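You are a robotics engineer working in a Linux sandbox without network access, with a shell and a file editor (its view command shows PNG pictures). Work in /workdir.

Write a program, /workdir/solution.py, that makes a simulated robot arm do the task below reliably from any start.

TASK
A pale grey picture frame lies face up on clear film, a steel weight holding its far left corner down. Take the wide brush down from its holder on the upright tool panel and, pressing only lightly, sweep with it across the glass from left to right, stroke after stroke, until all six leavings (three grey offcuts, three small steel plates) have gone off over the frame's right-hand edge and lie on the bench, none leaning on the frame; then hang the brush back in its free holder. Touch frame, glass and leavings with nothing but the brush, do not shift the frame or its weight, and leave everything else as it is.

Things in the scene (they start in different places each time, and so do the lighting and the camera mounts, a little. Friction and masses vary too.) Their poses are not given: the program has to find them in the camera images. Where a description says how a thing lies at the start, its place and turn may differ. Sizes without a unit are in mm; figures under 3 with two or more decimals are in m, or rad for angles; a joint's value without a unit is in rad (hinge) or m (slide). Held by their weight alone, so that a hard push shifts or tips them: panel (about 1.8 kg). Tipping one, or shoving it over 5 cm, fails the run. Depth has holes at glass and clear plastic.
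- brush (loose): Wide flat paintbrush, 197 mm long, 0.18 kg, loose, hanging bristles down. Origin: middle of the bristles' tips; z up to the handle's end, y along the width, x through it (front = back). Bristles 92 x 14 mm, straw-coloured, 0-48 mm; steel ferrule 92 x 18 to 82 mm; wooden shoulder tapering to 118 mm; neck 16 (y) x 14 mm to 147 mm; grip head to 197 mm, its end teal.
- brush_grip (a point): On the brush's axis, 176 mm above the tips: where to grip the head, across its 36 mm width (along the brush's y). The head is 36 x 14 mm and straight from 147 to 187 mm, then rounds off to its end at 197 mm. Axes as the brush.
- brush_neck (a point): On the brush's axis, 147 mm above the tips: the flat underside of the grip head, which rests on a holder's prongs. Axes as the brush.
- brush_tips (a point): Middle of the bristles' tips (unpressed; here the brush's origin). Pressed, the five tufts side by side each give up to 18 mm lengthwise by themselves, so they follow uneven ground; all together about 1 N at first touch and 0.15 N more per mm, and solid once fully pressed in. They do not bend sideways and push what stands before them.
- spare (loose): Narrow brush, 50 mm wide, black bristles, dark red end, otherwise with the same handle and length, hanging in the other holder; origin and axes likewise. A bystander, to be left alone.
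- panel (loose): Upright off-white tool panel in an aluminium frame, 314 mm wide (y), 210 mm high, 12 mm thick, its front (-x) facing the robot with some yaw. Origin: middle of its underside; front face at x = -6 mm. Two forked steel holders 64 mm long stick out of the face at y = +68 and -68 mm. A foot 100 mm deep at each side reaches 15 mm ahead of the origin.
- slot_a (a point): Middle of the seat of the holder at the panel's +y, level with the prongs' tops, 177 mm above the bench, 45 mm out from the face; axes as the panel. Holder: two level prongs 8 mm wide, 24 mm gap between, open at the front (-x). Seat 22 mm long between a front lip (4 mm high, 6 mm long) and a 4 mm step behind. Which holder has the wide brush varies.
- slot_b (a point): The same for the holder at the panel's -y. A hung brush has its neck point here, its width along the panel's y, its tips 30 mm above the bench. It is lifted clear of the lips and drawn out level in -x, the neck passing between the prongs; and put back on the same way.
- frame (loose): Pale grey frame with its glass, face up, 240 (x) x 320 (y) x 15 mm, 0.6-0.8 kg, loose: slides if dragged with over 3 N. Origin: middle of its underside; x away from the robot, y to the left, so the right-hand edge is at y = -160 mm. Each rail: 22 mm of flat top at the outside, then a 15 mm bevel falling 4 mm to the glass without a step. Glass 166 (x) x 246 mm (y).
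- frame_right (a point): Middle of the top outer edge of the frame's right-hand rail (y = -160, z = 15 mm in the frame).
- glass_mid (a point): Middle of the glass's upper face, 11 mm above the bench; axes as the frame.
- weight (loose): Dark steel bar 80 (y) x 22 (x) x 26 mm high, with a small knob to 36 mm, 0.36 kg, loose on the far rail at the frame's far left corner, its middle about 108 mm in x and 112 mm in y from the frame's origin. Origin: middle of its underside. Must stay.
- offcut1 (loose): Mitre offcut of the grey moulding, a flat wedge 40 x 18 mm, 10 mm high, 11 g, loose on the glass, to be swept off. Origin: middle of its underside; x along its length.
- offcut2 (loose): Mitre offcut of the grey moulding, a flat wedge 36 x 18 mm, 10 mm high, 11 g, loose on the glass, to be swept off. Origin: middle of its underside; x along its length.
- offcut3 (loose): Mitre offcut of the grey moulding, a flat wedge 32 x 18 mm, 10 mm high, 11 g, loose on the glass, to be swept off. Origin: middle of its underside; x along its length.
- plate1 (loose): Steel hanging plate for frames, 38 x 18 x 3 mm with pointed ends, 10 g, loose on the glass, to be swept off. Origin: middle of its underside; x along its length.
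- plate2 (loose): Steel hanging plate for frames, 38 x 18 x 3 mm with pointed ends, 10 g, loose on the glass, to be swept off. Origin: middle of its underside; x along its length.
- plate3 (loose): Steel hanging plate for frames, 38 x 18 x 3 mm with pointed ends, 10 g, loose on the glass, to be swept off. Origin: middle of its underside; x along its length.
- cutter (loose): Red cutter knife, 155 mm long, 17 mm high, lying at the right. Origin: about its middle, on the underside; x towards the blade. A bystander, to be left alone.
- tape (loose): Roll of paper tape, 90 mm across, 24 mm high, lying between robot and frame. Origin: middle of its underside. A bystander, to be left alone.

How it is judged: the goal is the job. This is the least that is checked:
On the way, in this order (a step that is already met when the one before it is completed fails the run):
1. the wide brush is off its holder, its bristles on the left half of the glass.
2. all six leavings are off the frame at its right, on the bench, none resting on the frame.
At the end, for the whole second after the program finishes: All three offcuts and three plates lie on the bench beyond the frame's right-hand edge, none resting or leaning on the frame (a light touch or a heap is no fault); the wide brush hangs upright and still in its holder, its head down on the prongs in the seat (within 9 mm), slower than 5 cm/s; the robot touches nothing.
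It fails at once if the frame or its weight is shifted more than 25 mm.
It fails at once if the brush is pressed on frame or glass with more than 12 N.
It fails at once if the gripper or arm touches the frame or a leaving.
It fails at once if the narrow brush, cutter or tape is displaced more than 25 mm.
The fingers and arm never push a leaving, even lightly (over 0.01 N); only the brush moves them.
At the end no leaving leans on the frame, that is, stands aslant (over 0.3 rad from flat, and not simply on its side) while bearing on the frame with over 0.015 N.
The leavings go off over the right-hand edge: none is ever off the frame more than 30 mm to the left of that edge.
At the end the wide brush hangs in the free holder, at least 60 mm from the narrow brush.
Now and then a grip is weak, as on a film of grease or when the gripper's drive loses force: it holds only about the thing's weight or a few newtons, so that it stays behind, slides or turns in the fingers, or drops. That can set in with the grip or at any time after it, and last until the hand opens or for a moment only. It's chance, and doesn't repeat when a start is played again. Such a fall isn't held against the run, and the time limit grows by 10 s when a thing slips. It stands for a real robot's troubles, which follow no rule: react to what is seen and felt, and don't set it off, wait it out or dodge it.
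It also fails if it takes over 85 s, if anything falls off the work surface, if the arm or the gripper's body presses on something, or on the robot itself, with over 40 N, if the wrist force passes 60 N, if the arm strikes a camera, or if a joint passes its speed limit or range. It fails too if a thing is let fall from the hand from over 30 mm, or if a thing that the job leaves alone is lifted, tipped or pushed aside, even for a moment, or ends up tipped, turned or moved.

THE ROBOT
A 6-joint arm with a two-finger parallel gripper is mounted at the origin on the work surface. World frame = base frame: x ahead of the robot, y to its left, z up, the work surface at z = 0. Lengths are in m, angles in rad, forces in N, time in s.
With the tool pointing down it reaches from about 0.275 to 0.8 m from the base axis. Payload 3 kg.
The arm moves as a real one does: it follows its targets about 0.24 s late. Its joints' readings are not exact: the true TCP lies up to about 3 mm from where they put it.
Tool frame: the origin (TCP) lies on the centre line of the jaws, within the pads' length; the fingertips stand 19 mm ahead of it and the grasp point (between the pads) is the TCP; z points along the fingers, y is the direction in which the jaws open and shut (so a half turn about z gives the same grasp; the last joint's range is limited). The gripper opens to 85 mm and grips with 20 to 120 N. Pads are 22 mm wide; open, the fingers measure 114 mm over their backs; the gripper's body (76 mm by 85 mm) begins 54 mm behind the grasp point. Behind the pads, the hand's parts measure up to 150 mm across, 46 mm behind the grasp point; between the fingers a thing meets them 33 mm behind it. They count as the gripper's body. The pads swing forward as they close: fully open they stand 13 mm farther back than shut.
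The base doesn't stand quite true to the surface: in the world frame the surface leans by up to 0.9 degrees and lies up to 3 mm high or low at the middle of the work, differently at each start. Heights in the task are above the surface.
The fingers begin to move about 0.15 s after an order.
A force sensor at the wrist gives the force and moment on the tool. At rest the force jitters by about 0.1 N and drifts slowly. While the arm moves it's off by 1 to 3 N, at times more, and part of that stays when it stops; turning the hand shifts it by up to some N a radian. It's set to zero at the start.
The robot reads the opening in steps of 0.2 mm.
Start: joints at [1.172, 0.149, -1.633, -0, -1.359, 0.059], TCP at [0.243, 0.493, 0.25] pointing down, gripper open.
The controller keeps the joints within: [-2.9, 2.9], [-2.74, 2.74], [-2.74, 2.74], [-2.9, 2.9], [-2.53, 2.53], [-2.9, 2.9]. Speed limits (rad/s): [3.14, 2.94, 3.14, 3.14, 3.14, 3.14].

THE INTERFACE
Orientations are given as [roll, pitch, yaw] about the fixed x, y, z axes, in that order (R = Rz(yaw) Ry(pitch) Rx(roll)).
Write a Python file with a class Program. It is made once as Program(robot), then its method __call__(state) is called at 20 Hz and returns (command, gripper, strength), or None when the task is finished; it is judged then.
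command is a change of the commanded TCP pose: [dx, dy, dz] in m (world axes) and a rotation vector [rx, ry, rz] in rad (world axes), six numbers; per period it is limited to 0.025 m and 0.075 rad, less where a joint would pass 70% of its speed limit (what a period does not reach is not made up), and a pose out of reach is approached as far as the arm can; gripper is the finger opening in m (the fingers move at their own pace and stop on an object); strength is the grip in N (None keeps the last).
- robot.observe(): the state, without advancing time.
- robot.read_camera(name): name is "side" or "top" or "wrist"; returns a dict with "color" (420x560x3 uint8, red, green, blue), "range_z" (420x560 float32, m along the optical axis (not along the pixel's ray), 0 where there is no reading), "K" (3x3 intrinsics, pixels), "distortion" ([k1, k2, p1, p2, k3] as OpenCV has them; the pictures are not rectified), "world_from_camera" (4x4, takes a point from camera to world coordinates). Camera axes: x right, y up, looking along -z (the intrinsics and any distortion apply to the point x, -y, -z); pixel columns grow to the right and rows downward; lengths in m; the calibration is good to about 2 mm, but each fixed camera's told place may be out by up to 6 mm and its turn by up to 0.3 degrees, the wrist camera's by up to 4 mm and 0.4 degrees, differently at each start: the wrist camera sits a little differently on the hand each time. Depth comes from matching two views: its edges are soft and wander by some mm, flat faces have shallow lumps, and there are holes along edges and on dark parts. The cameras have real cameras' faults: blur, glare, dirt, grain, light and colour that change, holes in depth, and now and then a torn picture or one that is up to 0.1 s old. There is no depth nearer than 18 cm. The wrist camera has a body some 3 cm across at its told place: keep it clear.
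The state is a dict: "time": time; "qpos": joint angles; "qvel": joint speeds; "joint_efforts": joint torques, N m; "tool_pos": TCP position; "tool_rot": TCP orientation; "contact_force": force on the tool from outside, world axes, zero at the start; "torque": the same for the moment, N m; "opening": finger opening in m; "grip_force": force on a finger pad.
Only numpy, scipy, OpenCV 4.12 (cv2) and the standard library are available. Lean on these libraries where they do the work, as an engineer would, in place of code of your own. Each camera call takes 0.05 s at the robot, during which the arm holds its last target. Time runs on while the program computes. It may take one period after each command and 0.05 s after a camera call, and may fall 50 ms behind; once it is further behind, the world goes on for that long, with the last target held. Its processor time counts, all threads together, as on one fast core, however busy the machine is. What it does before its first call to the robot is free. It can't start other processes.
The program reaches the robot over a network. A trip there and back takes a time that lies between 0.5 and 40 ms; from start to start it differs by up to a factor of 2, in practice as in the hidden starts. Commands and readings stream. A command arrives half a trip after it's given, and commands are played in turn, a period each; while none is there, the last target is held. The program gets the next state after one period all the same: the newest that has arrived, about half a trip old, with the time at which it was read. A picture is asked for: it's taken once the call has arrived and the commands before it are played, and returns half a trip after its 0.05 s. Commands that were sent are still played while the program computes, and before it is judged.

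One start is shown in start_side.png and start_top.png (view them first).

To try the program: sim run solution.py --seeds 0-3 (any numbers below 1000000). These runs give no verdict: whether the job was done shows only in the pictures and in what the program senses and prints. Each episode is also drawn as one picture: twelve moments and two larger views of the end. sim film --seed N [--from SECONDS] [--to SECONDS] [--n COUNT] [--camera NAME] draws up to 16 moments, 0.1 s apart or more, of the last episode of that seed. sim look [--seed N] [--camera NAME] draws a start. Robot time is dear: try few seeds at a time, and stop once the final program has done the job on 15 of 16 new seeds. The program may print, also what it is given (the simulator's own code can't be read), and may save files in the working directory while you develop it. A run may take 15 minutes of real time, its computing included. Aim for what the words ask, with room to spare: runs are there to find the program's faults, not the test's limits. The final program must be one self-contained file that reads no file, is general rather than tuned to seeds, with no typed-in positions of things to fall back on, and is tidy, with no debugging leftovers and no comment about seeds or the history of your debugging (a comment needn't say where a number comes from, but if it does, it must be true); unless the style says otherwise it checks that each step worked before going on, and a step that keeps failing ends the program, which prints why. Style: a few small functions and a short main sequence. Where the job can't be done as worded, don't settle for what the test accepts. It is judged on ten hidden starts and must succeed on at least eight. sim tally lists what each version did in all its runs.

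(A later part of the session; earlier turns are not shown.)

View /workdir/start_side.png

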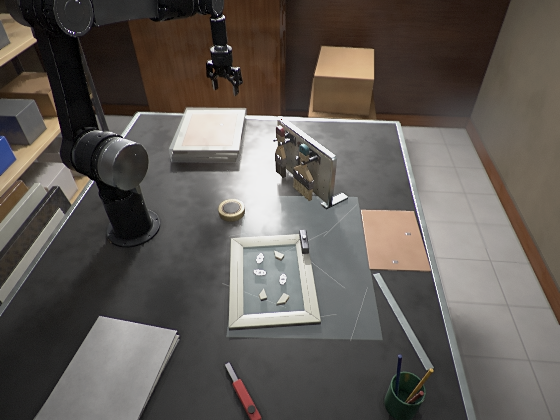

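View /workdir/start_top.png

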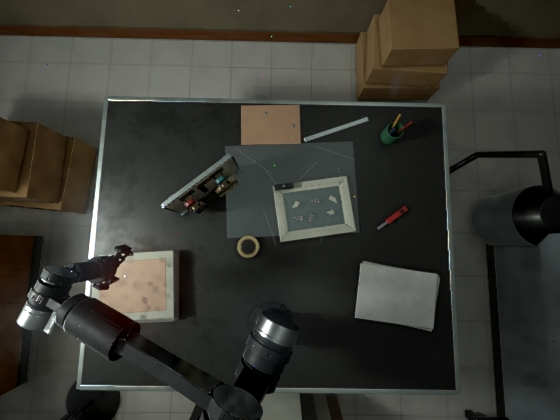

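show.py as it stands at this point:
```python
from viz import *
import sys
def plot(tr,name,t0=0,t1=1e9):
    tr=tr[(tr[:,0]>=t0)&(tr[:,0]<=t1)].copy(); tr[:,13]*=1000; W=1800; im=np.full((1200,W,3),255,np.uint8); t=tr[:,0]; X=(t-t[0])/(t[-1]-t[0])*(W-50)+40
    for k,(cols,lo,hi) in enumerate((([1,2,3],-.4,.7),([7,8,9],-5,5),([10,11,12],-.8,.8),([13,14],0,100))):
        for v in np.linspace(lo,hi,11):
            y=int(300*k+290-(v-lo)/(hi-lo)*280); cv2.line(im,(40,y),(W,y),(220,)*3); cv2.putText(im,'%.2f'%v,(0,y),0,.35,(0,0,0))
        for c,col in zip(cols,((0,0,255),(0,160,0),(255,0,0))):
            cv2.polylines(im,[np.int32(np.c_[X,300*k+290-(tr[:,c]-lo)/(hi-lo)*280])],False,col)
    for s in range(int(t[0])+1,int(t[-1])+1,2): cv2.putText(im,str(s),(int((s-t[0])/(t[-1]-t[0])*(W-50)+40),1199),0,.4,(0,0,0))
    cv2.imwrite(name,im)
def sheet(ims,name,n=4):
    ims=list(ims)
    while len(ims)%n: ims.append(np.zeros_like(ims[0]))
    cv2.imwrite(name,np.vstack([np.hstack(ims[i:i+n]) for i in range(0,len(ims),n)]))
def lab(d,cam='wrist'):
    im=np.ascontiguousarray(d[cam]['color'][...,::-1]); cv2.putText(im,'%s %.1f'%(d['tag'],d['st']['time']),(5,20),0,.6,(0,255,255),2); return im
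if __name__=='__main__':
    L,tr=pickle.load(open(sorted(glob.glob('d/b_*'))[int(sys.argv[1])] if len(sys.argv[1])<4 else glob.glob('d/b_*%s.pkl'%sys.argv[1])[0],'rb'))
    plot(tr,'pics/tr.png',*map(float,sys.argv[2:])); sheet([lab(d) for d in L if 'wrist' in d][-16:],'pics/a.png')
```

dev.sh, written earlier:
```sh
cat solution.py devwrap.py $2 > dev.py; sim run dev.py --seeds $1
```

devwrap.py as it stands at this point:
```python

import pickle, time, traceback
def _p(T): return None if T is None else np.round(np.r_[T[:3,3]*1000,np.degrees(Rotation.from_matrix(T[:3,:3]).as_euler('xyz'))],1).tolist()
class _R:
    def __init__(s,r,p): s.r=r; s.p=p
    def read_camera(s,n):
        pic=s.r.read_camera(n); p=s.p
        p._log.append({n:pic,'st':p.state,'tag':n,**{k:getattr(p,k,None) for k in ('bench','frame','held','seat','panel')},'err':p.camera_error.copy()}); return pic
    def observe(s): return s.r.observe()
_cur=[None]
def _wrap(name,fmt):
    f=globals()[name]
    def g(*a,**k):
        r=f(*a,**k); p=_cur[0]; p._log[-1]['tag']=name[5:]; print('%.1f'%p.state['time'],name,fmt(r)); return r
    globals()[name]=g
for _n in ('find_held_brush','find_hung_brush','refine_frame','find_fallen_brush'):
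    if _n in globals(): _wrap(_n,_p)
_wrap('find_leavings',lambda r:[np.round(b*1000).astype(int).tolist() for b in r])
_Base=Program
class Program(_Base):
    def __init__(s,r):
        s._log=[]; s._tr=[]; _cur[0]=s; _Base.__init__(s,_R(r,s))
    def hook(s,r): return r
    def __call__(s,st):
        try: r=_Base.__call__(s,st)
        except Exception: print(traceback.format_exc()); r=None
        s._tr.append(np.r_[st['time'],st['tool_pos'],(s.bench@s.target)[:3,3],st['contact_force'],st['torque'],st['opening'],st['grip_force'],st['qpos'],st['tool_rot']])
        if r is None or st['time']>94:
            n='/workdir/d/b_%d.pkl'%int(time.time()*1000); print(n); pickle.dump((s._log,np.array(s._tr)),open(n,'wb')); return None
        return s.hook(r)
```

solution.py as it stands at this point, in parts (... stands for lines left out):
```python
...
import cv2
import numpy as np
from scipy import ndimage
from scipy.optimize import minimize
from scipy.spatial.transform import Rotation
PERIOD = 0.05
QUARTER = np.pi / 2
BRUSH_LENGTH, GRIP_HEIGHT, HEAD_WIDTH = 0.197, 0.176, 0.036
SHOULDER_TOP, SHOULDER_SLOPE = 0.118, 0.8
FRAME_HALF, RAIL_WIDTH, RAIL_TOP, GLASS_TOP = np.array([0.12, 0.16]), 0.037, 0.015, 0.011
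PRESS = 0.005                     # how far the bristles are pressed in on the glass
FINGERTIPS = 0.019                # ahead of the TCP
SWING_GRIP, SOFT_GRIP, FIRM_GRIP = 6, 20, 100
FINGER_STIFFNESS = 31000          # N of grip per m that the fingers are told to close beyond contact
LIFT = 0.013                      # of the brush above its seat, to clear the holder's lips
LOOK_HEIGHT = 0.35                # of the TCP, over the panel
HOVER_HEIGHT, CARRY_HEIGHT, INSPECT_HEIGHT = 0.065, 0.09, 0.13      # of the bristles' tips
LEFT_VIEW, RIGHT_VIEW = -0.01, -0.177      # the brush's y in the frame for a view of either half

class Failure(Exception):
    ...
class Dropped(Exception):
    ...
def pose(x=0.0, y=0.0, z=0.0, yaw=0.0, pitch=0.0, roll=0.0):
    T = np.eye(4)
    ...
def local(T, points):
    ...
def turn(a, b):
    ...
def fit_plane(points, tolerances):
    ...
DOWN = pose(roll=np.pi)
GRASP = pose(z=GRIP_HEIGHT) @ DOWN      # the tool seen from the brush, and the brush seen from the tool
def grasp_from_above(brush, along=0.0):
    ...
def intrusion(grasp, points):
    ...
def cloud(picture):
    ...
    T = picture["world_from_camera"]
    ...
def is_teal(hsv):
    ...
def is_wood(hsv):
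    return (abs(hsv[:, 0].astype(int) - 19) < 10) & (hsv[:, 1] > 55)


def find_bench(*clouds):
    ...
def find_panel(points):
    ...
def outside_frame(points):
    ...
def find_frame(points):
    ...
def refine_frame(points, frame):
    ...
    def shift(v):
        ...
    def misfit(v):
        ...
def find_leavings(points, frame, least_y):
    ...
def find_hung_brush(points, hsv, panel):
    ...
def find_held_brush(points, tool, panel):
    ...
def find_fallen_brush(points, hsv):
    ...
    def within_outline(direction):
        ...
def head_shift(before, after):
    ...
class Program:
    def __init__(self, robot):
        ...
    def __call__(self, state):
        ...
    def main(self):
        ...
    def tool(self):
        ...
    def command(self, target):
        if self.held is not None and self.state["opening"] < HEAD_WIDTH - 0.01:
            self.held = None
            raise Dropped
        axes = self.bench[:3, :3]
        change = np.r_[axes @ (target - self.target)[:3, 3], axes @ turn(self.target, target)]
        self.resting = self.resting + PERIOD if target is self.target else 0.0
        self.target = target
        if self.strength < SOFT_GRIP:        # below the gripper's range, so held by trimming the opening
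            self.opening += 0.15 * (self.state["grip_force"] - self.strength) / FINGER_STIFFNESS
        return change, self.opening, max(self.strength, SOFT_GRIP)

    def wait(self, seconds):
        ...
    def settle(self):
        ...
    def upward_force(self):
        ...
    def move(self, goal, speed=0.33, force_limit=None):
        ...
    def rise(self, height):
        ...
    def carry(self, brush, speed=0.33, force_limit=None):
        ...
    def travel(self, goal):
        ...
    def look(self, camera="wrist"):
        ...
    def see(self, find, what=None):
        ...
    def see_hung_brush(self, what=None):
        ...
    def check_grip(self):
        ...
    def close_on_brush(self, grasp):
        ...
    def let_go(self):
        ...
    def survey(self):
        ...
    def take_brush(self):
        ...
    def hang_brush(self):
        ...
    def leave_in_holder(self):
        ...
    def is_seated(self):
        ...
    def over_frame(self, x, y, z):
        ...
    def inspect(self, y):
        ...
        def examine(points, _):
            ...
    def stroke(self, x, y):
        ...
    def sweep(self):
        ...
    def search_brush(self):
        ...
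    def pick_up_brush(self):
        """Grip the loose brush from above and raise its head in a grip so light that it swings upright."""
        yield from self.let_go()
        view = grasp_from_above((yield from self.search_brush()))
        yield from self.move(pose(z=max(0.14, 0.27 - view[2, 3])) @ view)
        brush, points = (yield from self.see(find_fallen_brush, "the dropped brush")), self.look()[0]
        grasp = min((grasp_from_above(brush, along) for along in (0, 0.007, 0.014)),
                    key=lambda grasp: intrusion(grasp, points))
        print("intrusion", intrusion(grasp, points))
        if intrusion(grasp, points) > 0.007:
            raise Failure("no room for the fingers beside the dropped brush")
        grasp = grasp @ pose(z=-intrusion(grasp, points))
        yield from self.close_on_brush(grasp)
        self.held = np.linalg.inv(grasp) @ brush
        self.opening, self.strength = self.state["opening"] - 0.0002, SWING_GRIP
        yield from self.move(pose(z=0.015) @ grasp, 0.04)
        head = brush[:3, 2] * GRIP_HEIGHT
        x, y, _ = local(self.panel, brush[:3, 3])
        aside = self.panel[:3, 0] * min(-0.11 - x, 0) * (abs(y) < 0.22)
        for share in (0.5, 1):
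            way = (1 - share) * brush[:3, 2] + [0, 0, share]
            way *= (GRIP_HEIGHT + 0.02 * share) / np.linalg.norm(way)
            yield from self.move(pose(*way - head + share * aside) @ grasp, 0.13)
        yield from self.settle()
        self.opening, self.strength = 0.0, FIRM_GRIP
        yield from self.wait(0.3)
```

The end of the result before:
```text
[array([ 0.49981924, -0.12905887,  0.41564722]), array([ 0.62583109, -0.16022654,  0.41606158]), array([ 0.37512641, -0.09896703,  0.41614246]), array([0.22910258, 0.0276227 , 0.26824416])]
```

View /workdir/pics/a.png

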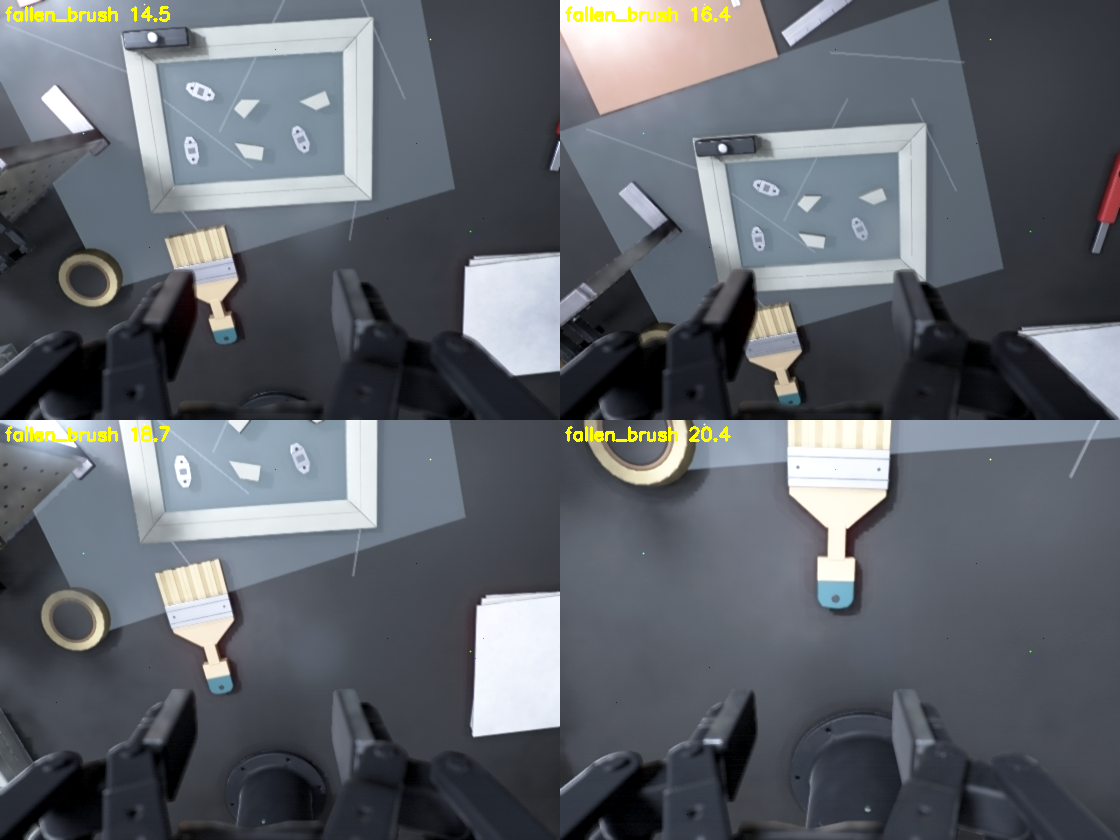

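```bash
cd /workdir; sed -i 's/(hsv\[:, 1\] > 55)/(hsv[:, 1] > 45)/' solution.py; mv d/b_* old/; (echo "TIMES=[16.6,17.3,24.0,26.5,23.2]"; cat drop.py) > h.py; bash dev.sh 16-19 h.py | grep -v "refine\|press"
```

```text
seed 16: ran (87.21 s, 0.09 s of it while the program computed)
  peaks (forces smoothed over 0.04 s; joint_speed as a share of its limit): {'wrist_N': 6.5, 'joint_speed': 0.57}
  printed:
    2.5 find_hung_brush [491.3, 217.4, 35.3, 0.0, 0.0, 39.4]
    4.7 find_hung_brush [490.8, 216.1, 35.3, 0.0, 0.0, 39.4]
    test drop at 23.2
    11.9 find_leavings [[-58, 48, -30, 82], [-52, -24, -32, 14], [16, 58, 40, 92], [22, -14, 44, 26]]
    13.3 find_held_brush [-1.4, -1.3, 176.7, 180.0, 0.1, 0.0]
    18.3 find_held_brush [-0.2, -1.4, 176.6, 180.0, 0.6, 0.0]
    20.2 find_held_brush [-0.2, -1.2, 176.6, 180.0, 0.5, 0.0]
    The brush has dropped.
    27.6 find_fallen_brush [480.0, -257.2, 37.6, -162.1, -81.7, -91.9]
    29.1 find_fallen_brush [479.7, -256.2, 38.5, -159.5, -81.5, -94.3]
    intrusion 0
    37.1 find_held_brush [-46.8, -0.5, 171.7, 180.0, -16.9, 0.0]
    40.0 find_held_brush [-48.4, -0.0, 171.8, 180.0, -17.5, 0.0]
    45.2 find_hung_brush [495.4, 223.4, 39.4, 0.0, 0.0, 39.4]
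    52.5 find_leavings []
    53.9 find_held_brush [14.6, -1.2, 177.6, 180.0, 7.2, 0.0]
    54.8 find_held_brush [14.8, -1.1, 177.5, 180.0, 7.3, 0.0]
    56.8 find_held_brush [16.7, -1.2, 177.2, 180.0, 8.2, 0.0]
    62.1 find_hung_brush [491.5, 218.1, 35.2, 0.0, 0.0, 39.2]
    69.2 find_leavings []
    70.6 find_held_brush [-0.2, -1.4, 178.6, 180.0, 0.3, 0.0]
    75.5 find_held_brush [0.6, -1.3, 178.7, 180.0, 0.7, 0.0]
    76.7 find_leavings []
    78.1 find_leavings []
    78.1 find_held_brush [0.6, -1.2, 178.6, 180.0, 0.4, 0.0]
    80.6 find_held_brush [0.5, -1.3, 178.5, 180.0, 0.4, 0.0]
    85.8 find_hung_brush [491.2, 218.6, 35.2, 0.0, 0.0, 39.3]
    The leavings are off the frame and the brush hangs in its holder.
    /workdir/d/b_1799215263607.pkl
seed 17: ran (74.09 s, 0.1 s of it while the program computed)
  peaks (forces smoothed over 0.04 s; joint_speed as a share of its limit): {'wrist_N': 4.6, 'joint_speed': 0.52}
  printed:
    2.7 find_hung_brush [513.1, 391.3, 35.5, 0.0, 0.0, 30.9]
    4.9 find_hung_brush [516.4, 391.9, 34.7, 0.0, 0.0, 30.9]
    test drop at 26.5
    The grip did not hold in the holder.
    10.5 find_hung_brush [515.9, 391.6, 34.7, 0.0, 0.0, 30.8]
    17.9 find_leavings [[-52, 64, -20, 96], [-48, 12, -8, 32], [22, 80, 60, 108], [24, -10, 48, 26]]
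    19.3 find_held_brush [-0.6, 0.7, 176.7, 180.0, 0.4, 0.0]
    24.3 find_held_brush [-0.3, 0.7, 176.7, 180.0, 0.6, 0.0]
    26.2 find_held_brush [0.3, 0.6, 176.7, 180.0, 0.7, 0.0]
    The brush has dropped.
    30.4 find_fallen_brush [474.9, 13.3, 23.6, 26.8, -84.8, 64.9]
    32.5 find_fallen_brush [476.6, 13.4, 23.5, 20.6, -85.1, 70.8]
    intrusion 0
    40.3 find_held_brush [31.0, 1.0, 180.6, 180.0, 14.3, 0.0]
    42.9 find_held_brush [35.4, 1.1, 179.7, 180.0, 16.4, 0.0]
    48.2 find_hung_brush [516.8, 392.9, 34.7, 0.0, 0.0, 30.8]
    55.7 find_leavings [[-52, -2, -16, 30], [-52, 58, -14, 80]]
    57.1 find_held_brush [0.5, 0.3, 176.7, 180.0, 1.0, 0.0]
    62.1 find_held_brush [2.4, 0.6, 176.6, 180.0, 1.5, 0.0]
    63.2 find_leavings []
    64.7 find_leavings []
    64.7 find_held_brush [2.8, 0.8, 176.6, 180.0, 1.7, 0.0]
    67.5 find_held_brush [2.5, 0.8, 176.6, 180.0, 1.6, 0.0]
    72.7 find_hung_brush [515.8, 391.6, 34.6, 0.0, 0.0, 30.8]
    The leavings are off the frame and the brush hangs in its holder.
    /workdir/d/b_1799215225268.pkl
seed 18: ran (71.63 s, 0.1 s of it while the program computed)
  peaks (forces smoothed over 0.04 s; joint_speed as a share of its limit): {'wrist_N': 6.06, 'joint_speed': 0.46}
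  printed:
    2.5 find_hung_brush [491.1, 480.0, 35.8, 0.0, 0.0, 25.7]
    4.6 find_hung_brush [488.7, 480.4, 35.1, 0.0, 0.0, 25.6]
    test drop at 23.2
    12.5 find_leavings [[-36, 18, -2, 40], [-34, 70, -12, 108], [18, 68, 58, 88], [22, -4, 60, 18]]
    13.8 find_held_brush [-1.6, 0.5, 176.6, 180.0, 0.0, 0.0]
    18.8 find_held_brush [1.0, 0.4, 176.5, 180.0, 1.0, 0.0]
    20.7 find_held_brush [0.8, 0.4, 176.4, 180.0, 0.9, 0.0]
    The brush has dropped.
    27.2 find_fallen_brush [527.5, -52.8, 33.2, -31.4, -88.1, 108.8]
    29.3 find_fallen_brush [527.0, -54.7, 33.6, -23.8, -88.1, 101.6]
    intrusion 0
    37.1 find_held_brush [51.8, 0.5, 171.5, 180.0, 21.8, 0.0]
    40.0 find_held_brush [54.4, 0.5, 170.2, 180.0, 23.0, 0.0]
    45.3 find_hung_brush [491.3, 483.6, 34.9, 0.0, 0.0, 25.6]
    53.0 find_leavings [[-48, 0, -14, 28]]
    54.4 find_held_brush [-0.8, 0.6, 176.3, 180.0, 0.4, 0.0]
    59.4 find_held_brush [-0.3, 0.5, 176.2, 180.0, 0.5, 0.0]
    60.5 find_leavings []
    62.0 find_leavings []
    62.0 find_held_brush [0.2, 0.6, 176.1, 180.0, 0.8, 0.0]
    65.0 find_held_brush [-0.1, 0.4, 176.3, 180.0, 0.6, 0.0]
    70.3 find_hung_brush [491.1, 483.3, 35.1, 0.0, 0.0, 25.6]
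    The leavings are off the frame and the brush hangs in its holder.
    /workdir/d/b_1799215213695.pkl
seed 19: stopped at 85.00 s: out of time (85.0 s, 0.1 s of it while the program computed)
  peaks (forces smoothed over 0.04 s; joint_speed as a share of its limit): {'wrist_N': 9.57, 'joint_speed': 0.48}
  printed:
    2.7 find_hung_brush [589.4, 274.3, 33.2, 0.0, 0.0, 37.4]
    4.8 find_hung_brush [591.4, 274.8, 33.7, 0.0, 0.0, 37.3]
    test drop at 26.5
    11.7 find_leavings [[-62, -22, -30, 6], [-38, 54, -16, 94], [2, -20, 30, 6], [12, 70, 50, 92]]
    13.1 find_held_brush [-1.0, -1.3, 175.9, 180.0, 0.7, 0.0]
    18.0 find_held_brush [0.4, -1.3, 176.2, 180.0, 1.2, 0.0]
    19.9 find_held_brush [0.1, -1.2, 176.2, 180.0, 1.0, 0.0]
    24.9 find_held_brush [0.4, -1.2, 176.1, 180.0, 1.0, 0.0]
    26.1 find_leavings [[-16, -166, -8, -162]]
    The brush has dropped.
    30.2 find_fallen_brush [502.6, -82.6, 24.1, 12.1, -89.1, -113.6]
    32.3 find_fallen_brush [491.8, -82.3, 20.7, 27.9, -88.3, -132.4]
    intrusion 0
    The brush has dropped.
    42.5 find_fallen_brush [496.4, -80.7, 23.7, 6.0, -88.9, -108.7]
    44.6 find_fallen_brush [485.6, -79.1, 20.8, 22.7, -88.3, -128.2]
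    intrusion 0
    The brush has dropped.
    54.7 find_fallen_brush [488.9, -77.6, 23.7, 17.8, -88.8, -122.0]
    56.9 find_fallen_brush [477.5, -76.0, 20.7, 28.1, -88.3, -135.4]
    intrusion 0
    The brush has dropped.
    66.9 find_fallen_brush [478.4, -75.1, 23.7, 6.3, -88.9, -113.0]
    69.0 find_fallen_brush [467.3, -73.5, 20.5, 19.1, -88.3, -128.6]
    intrusion 0
    The brush has dropped.
    79.1 find_fallen_brush [470.5, -71.9, 24.1, 7.6, -89.0, -115.7]
    81.1 find_fallen_brush [461.4, -70.7, 20.8, 20.3, -88.4, -130.7]
    intrusion 0
seed 16 drawn, picture: /workdir/pics/film_31_16.png
seed 17 drawn, picture: /workdir/pics/film_31_17.png
seed 18 drawn, picture: /workdir/pics/film_31_18.png
seed 19 drawn, picture: /workdir/pics/film_31_19.png
4 run
```

```bash
cd /workdir; sed -i "s/st\['time'\]>94/st['time']>84.5 and getattr(s,'cut',0) or st['time']>94/" devwrap.py; sim film --seed 19 --from 32.2 --to 39.7 --n 16 --camera wrist; python3 show.py 263607 33 48
```

```bash
cd /workdir; ls -t pics | head -3
```

```text
picture: /workdir/pics/part_1_19.png
```

```text
a.png
tr.png
part_1_19.png
```

View /workdir/pics/part_1_19.png

View /workdir/pics/tr.png

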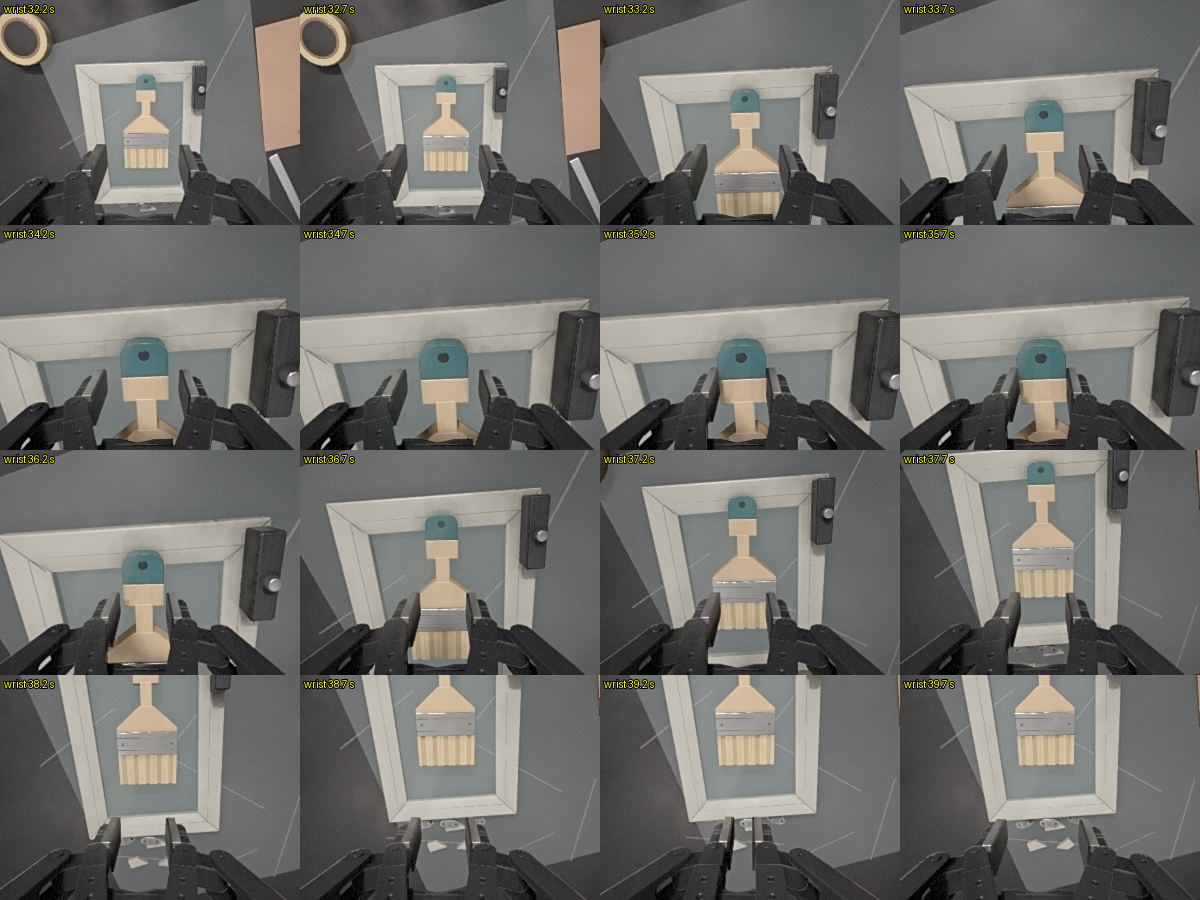

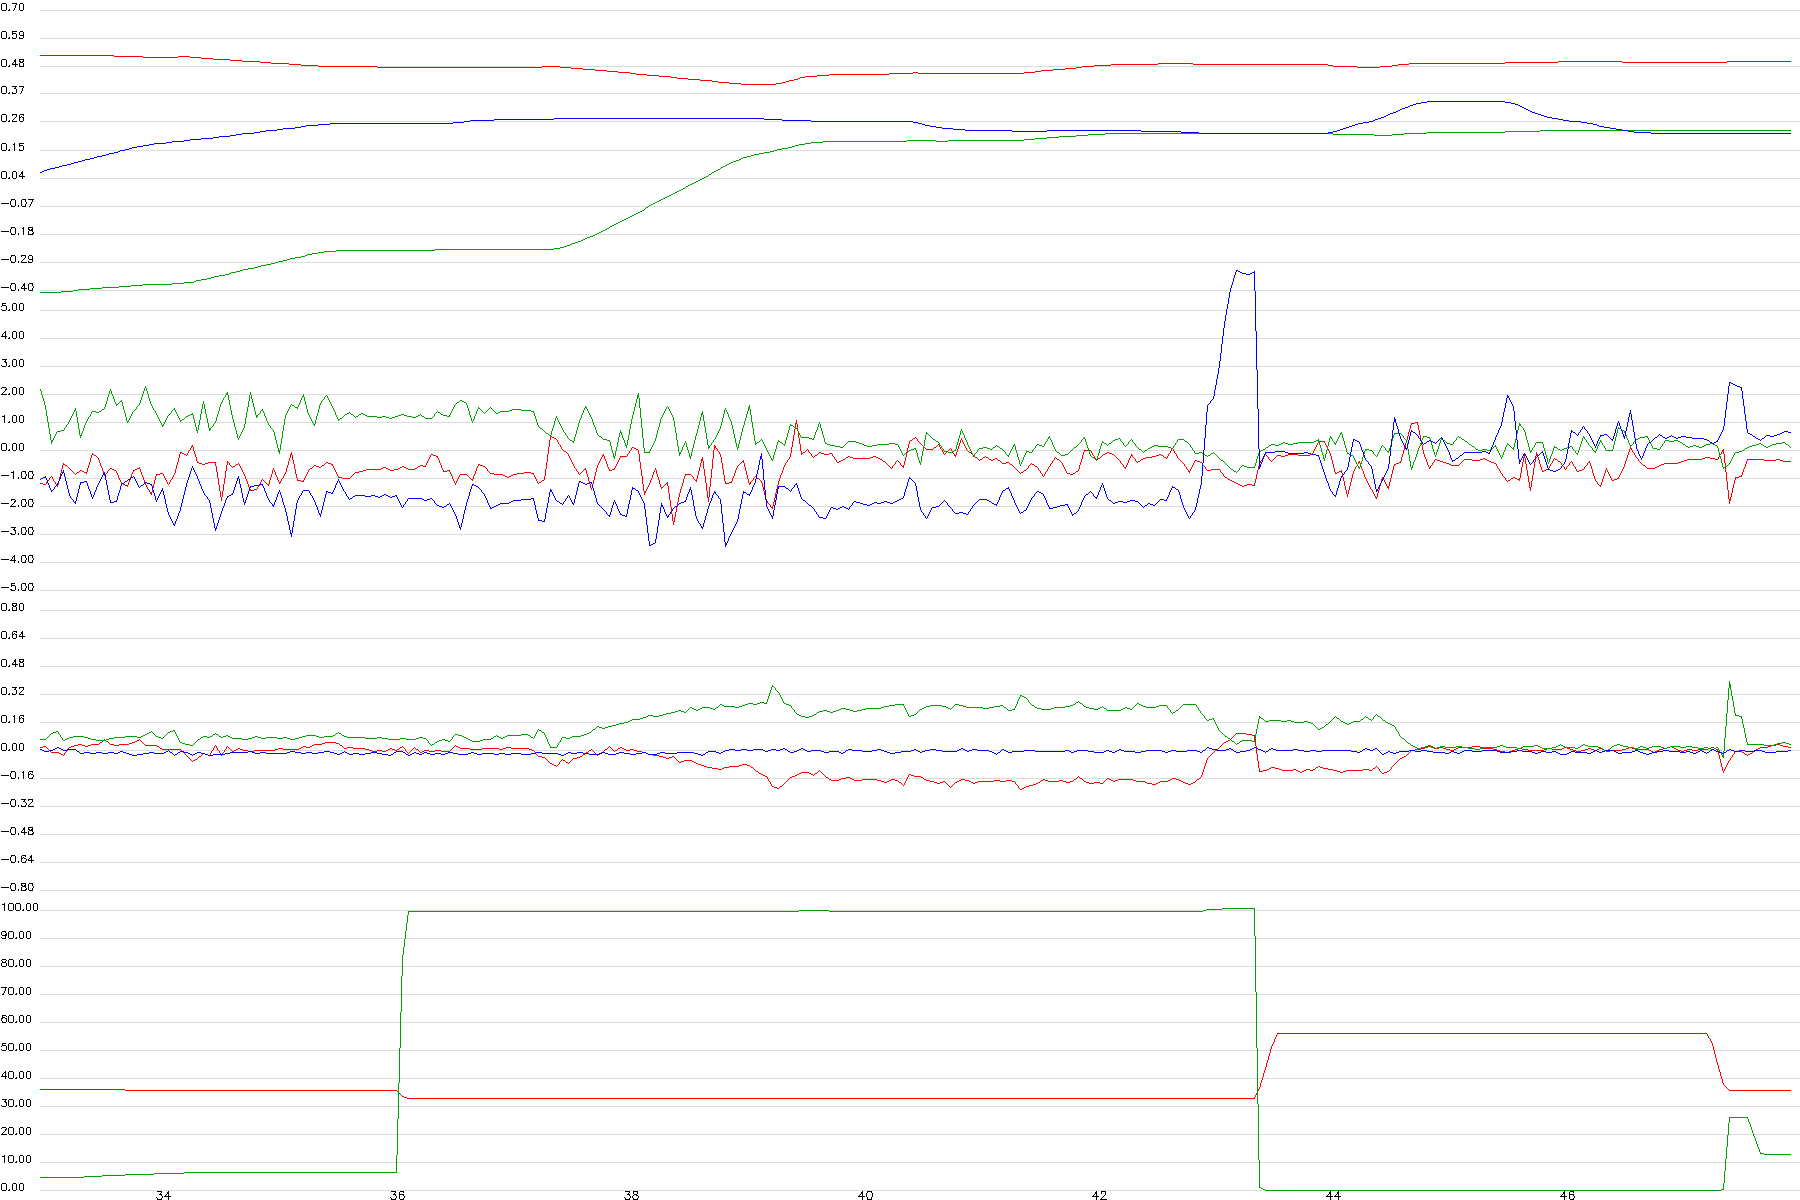

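```bash
cd /workdir; python3 - <<'E'
s=open('solution.py').read()
s=s.replace('''            self.opening += 0.15 * (self.state["grip_force"] - self.strength) / FINGER_STIFFNESS
''','''            excess = self.state["grip_force"] - self.strength
            self.opening += np.interp(excess, [-4, 0, 8], [-1.2, 0, 0.9]) / FINGER_STIFFNESS
''')
s=s.replace("= 6, 20, 100","= 4.5, 20, 100")
s=s.replace('''        self.opening, self.strength = self.state["opening"] - 0.0002, SWING_GRIP
        yield from self.move(pose(z=0.015) @ grasp, 0.04)
''','''        yield from self.move(pose(z=0.015) @ grasp, 0.06)
        self.opening, self.strength = self.state["opening"], SWING_GRIP
        yield from self.wait(0.7)
''')
s=s.replace('''        view = grasp_from_above((yield from self.search_brush()))
        yield from self.move(pose(z=max(0.14, 0.27 - view[2, 3])) @ view)
''','''        view = grasp_from_above((yield from self.search_brush()), -0.06)
        yield from self.move(pose(z=0.3 - view[2, 3]) @ view)
''')
open('solution.py','w').write(s)
E
mv d/b_* old/; bash dev.sh 16,19,21 h.py | grep -v "refine\|press"; python3 show.py -1 24 50
```

```text
seed 16: ran (74.33 s, 0.08 s of it while the program computed)
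  peaks (forces smoothed over 0.04 s; joint_speed as a share of its limit): {'wrist_N': 4.49, 'joint_speed': 0.57}
  printed:
    2.5 find_hung_brush [491.4, 217.0, 35.5, 0.0, 0.0, 39.4]
    4.7 find_hung_brush [490.9, 215.9, 35.3, 0.0, 0.0, 39.4]
    test drop at 23.2
    11.9 find_leavings [[-58, 46, -30, 82], [-54, -24, -32, 14], [16, 58, 40, 92], [22, -12, 44, 26]]
    13.3 find_held_brush [-1.4, -1.1, 176.8, 180.0, 0.1, 0.0]
    18.3 find_held_brush [-0.8, -1.1, 176.9, 180.0, 0.2, 0.0]
    20.2 find_held_brush [-0.4, -1.2, 176.7, 180.0, 0.5, 0.0]
    The brush has dropped.
    27.5 find_fallen_brush [484.0, -251.9, 38.3, -163.7, -81.6, -94.1]
    30.3 find_fallen_brush [484.5, -256.6, 37.7, -162.0, -81.7, -95.8]
    intrusion 0
    40.8 find_held_brush [-17.7, -0.8, 185.0, 180.0, -8.8, 0.0]
    44.1 find_held_brush [-18.1, -1.0, 185.0, 180.0, -8.8, 0.0]
    49.2 find_hung_brush [492.2, 218.0, 35.3, 0.0, 0.0, 39.3]
    56.4 find_leavings []
    57.8 find_held_brush [-0.9, -1.1, 176.7, 180.0, 0.5, 0.0]
    62.7 find_held_brush [-0.2, -1.2, 176.6, 180.0, 0.7, 0.0]
    63.9 find_leavings []
    65.3 find_leavings []
    65.3 find_held_brush [0.3, -1.1, 176.5, 180.0, 0.8, 0.0]
    67.8 find_held_brush [0.5, -1.1, 176.6, 180.0, 1.0, 0.0]
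    73.0 find_hung_brush [491.7, 218.3, 35.2, 0.0, 0.0, 39.4]
    The leavings are off the frame and the brush hangs in its holder.
    /workdir/d/b_1799215436436.pkl
seed 19: ran (66.98 s, 0.09 s of it while the program computed)
  peaks (forces smoothed over 0.04 s; joint_speed as a share of its limit): {'wrist_N': 6.82, 'joint_speed': 0.48}
  printed:
    2.7 find_hung_brush [589.6, 274.0, 33.4, 0.0, 0.0, 37.6]
    4.8 find_hung_brush [591.7, 274.6, 33.7, 0.0, 0.0, 37.3]
    test drop at 26.5
    11.8 find_leavings [[-62, -20, -30, 6], [-38, 54, -18, 94], [2, -20, 30, 6], [12, 70, 50, 92]]
    13.1 find_held_brush [-0.6, -1.0, 176.3, 180.0, 0.7, 0.0]
    18.1 find_held_brush [0.2, -1.1, 176.0, 180.0, 1.2, 0.0]
    20.0 find_held_brush [-0.0, -1.2, 176.2, 180.0, 1.0, 0.0]
    24.9 find_held_brush [-0.3, -1.1, 176.1, 180.0, 0.7, 0.0]
    26.1 find_leavings []
    The brush has dropped.
    30.2 find_fallen_brush [502.6, -98.1, 23.8, 25.7, -89.4, -132.4]
    32.2 find_fallen_brush [499.8, -99.8, 22.3, 7.6, -89.2, -114.7]
    intrusion 0
    40.8 find_held_brush [-28.0, -1.2, 180.4, 180.0, -11.2, 0.0]
    43.4 find_held_brush [-27.3, -1.2, 180.5, 180.0, -10.5, 0.0]
    48.6 find_hung_brush [591.6, 274.3, 37.0, 0.0, 0.0, 37.3]
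    55.4 find_leavings []
    56.8 find_leavings []
    58.2 find_leavings []
    58.2 find_held_brush [0.8, -1.4, 175.2, 180.0, -0.6, 0.0]
    60.4 find_held_brush [0.6, -1.1, 175.2, 180.0, -0.5, 0.0]
    65.6 find_hung_brush [592.4, 275.0, 33.8, 0.0, 0.0, 37.3]
    The leavings are off the frame and the brush hangs in its holder.
    /workdir/d/b_1799215419025.pkl
seed 21: ran (80.68 s, 0.08 s of it while the program computed)
  peaks (forces smoothed over 0.04 s; joint_speed as a share of its limit): {'wrist_N': 6.97, 'joint_speed': 0.58}
  printed:
    2.5 find_hung_brush [395.6, 350.3, 29.0, 0.0, 0.0, 34.0]
    4.6 find_hung_brush [397.6, 350.1, 28.2, 0.0, 0.0, 34.0]
    test drop at 17.3
    12.0 find_leavings [[-46, -14, -24, 22], [-40, 54, -8, 78], [2, -16, 34, 16], [10, 74, 50, 92]]
    13.3 find_held_brush [-1.5, 1.3, 176.4, 180.0, 0.2, 0.0]
    The brush has dropped.
    21.6 find_fallen_brush [496.8, -279.8, -0.3, 0.0, 0.0, -97.2]
    23.4 find_fallen_brush [494.8, -279.5, -1.1, 0.0, 0.0, -98.2]
    intrusion 0
    29.6 find_held_brush [1.8, 0.1, 178.9, 180.0, -0.2, 0.0]
    33.1 find_held_brush [2.4, 0.2, 179.0, 180.0, 0.2, 0.0]
    38.3 find_hung_brush [397.4, 350.9, 28.4, 0.0, 0.0, 33.9]
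    45.7 find_leavings [[-46, -12, -26, 24], [-40, 56, -10, 82]]
    47.0 find_held_brush [-0.2, 0.9, 176.4, 180.0, 0.7, 0.0]
    52.0 find_held_brush [63.8, 0.8, 165.6, 180.0, 20.9, 0.0]
    53.0 find_held_brush [63.7, 1.0, 165.8, 180.0, 20.9, 0.0]
    56.1 find_held_brush [67.3, 0.8, 164.3, 180.0, 23.5, 0.0]
    61.4 find_hung_brush [402.0, 354.5, 32.6, 0.0, 0.0, 33.9]
    68.9 find_leavings [[-46, 0, -26, 24], [-40, 54, -10, 80]]
    70.3 find_held_brush [17.7, 0.6, 176.6, 180.0, 8.2, 0.0]
    71.2 find_held_brush [17.6, 0.5, 176.8, 180.0, 8.3, 0.0]
    74.1 find_held_brush [20.4, 0.6, 176.2, 180.0, 9.8, 0.0]
    79.3 find_hung_brush [398.6, 351.6, 28.4, 0.0, 0.0, 34.0]
    Stopped: the frame has not been seen clear
    /workdir/d/b_1799215452768.pkl
seed 16 drawn, picture: /workdir/pics/film_34_16.png
seed 19 drawn, picture: /workdir/pics/film_34_19.png
seed 21 drawn, picture: /workdir/pics/film_34_21.png
3 run
```

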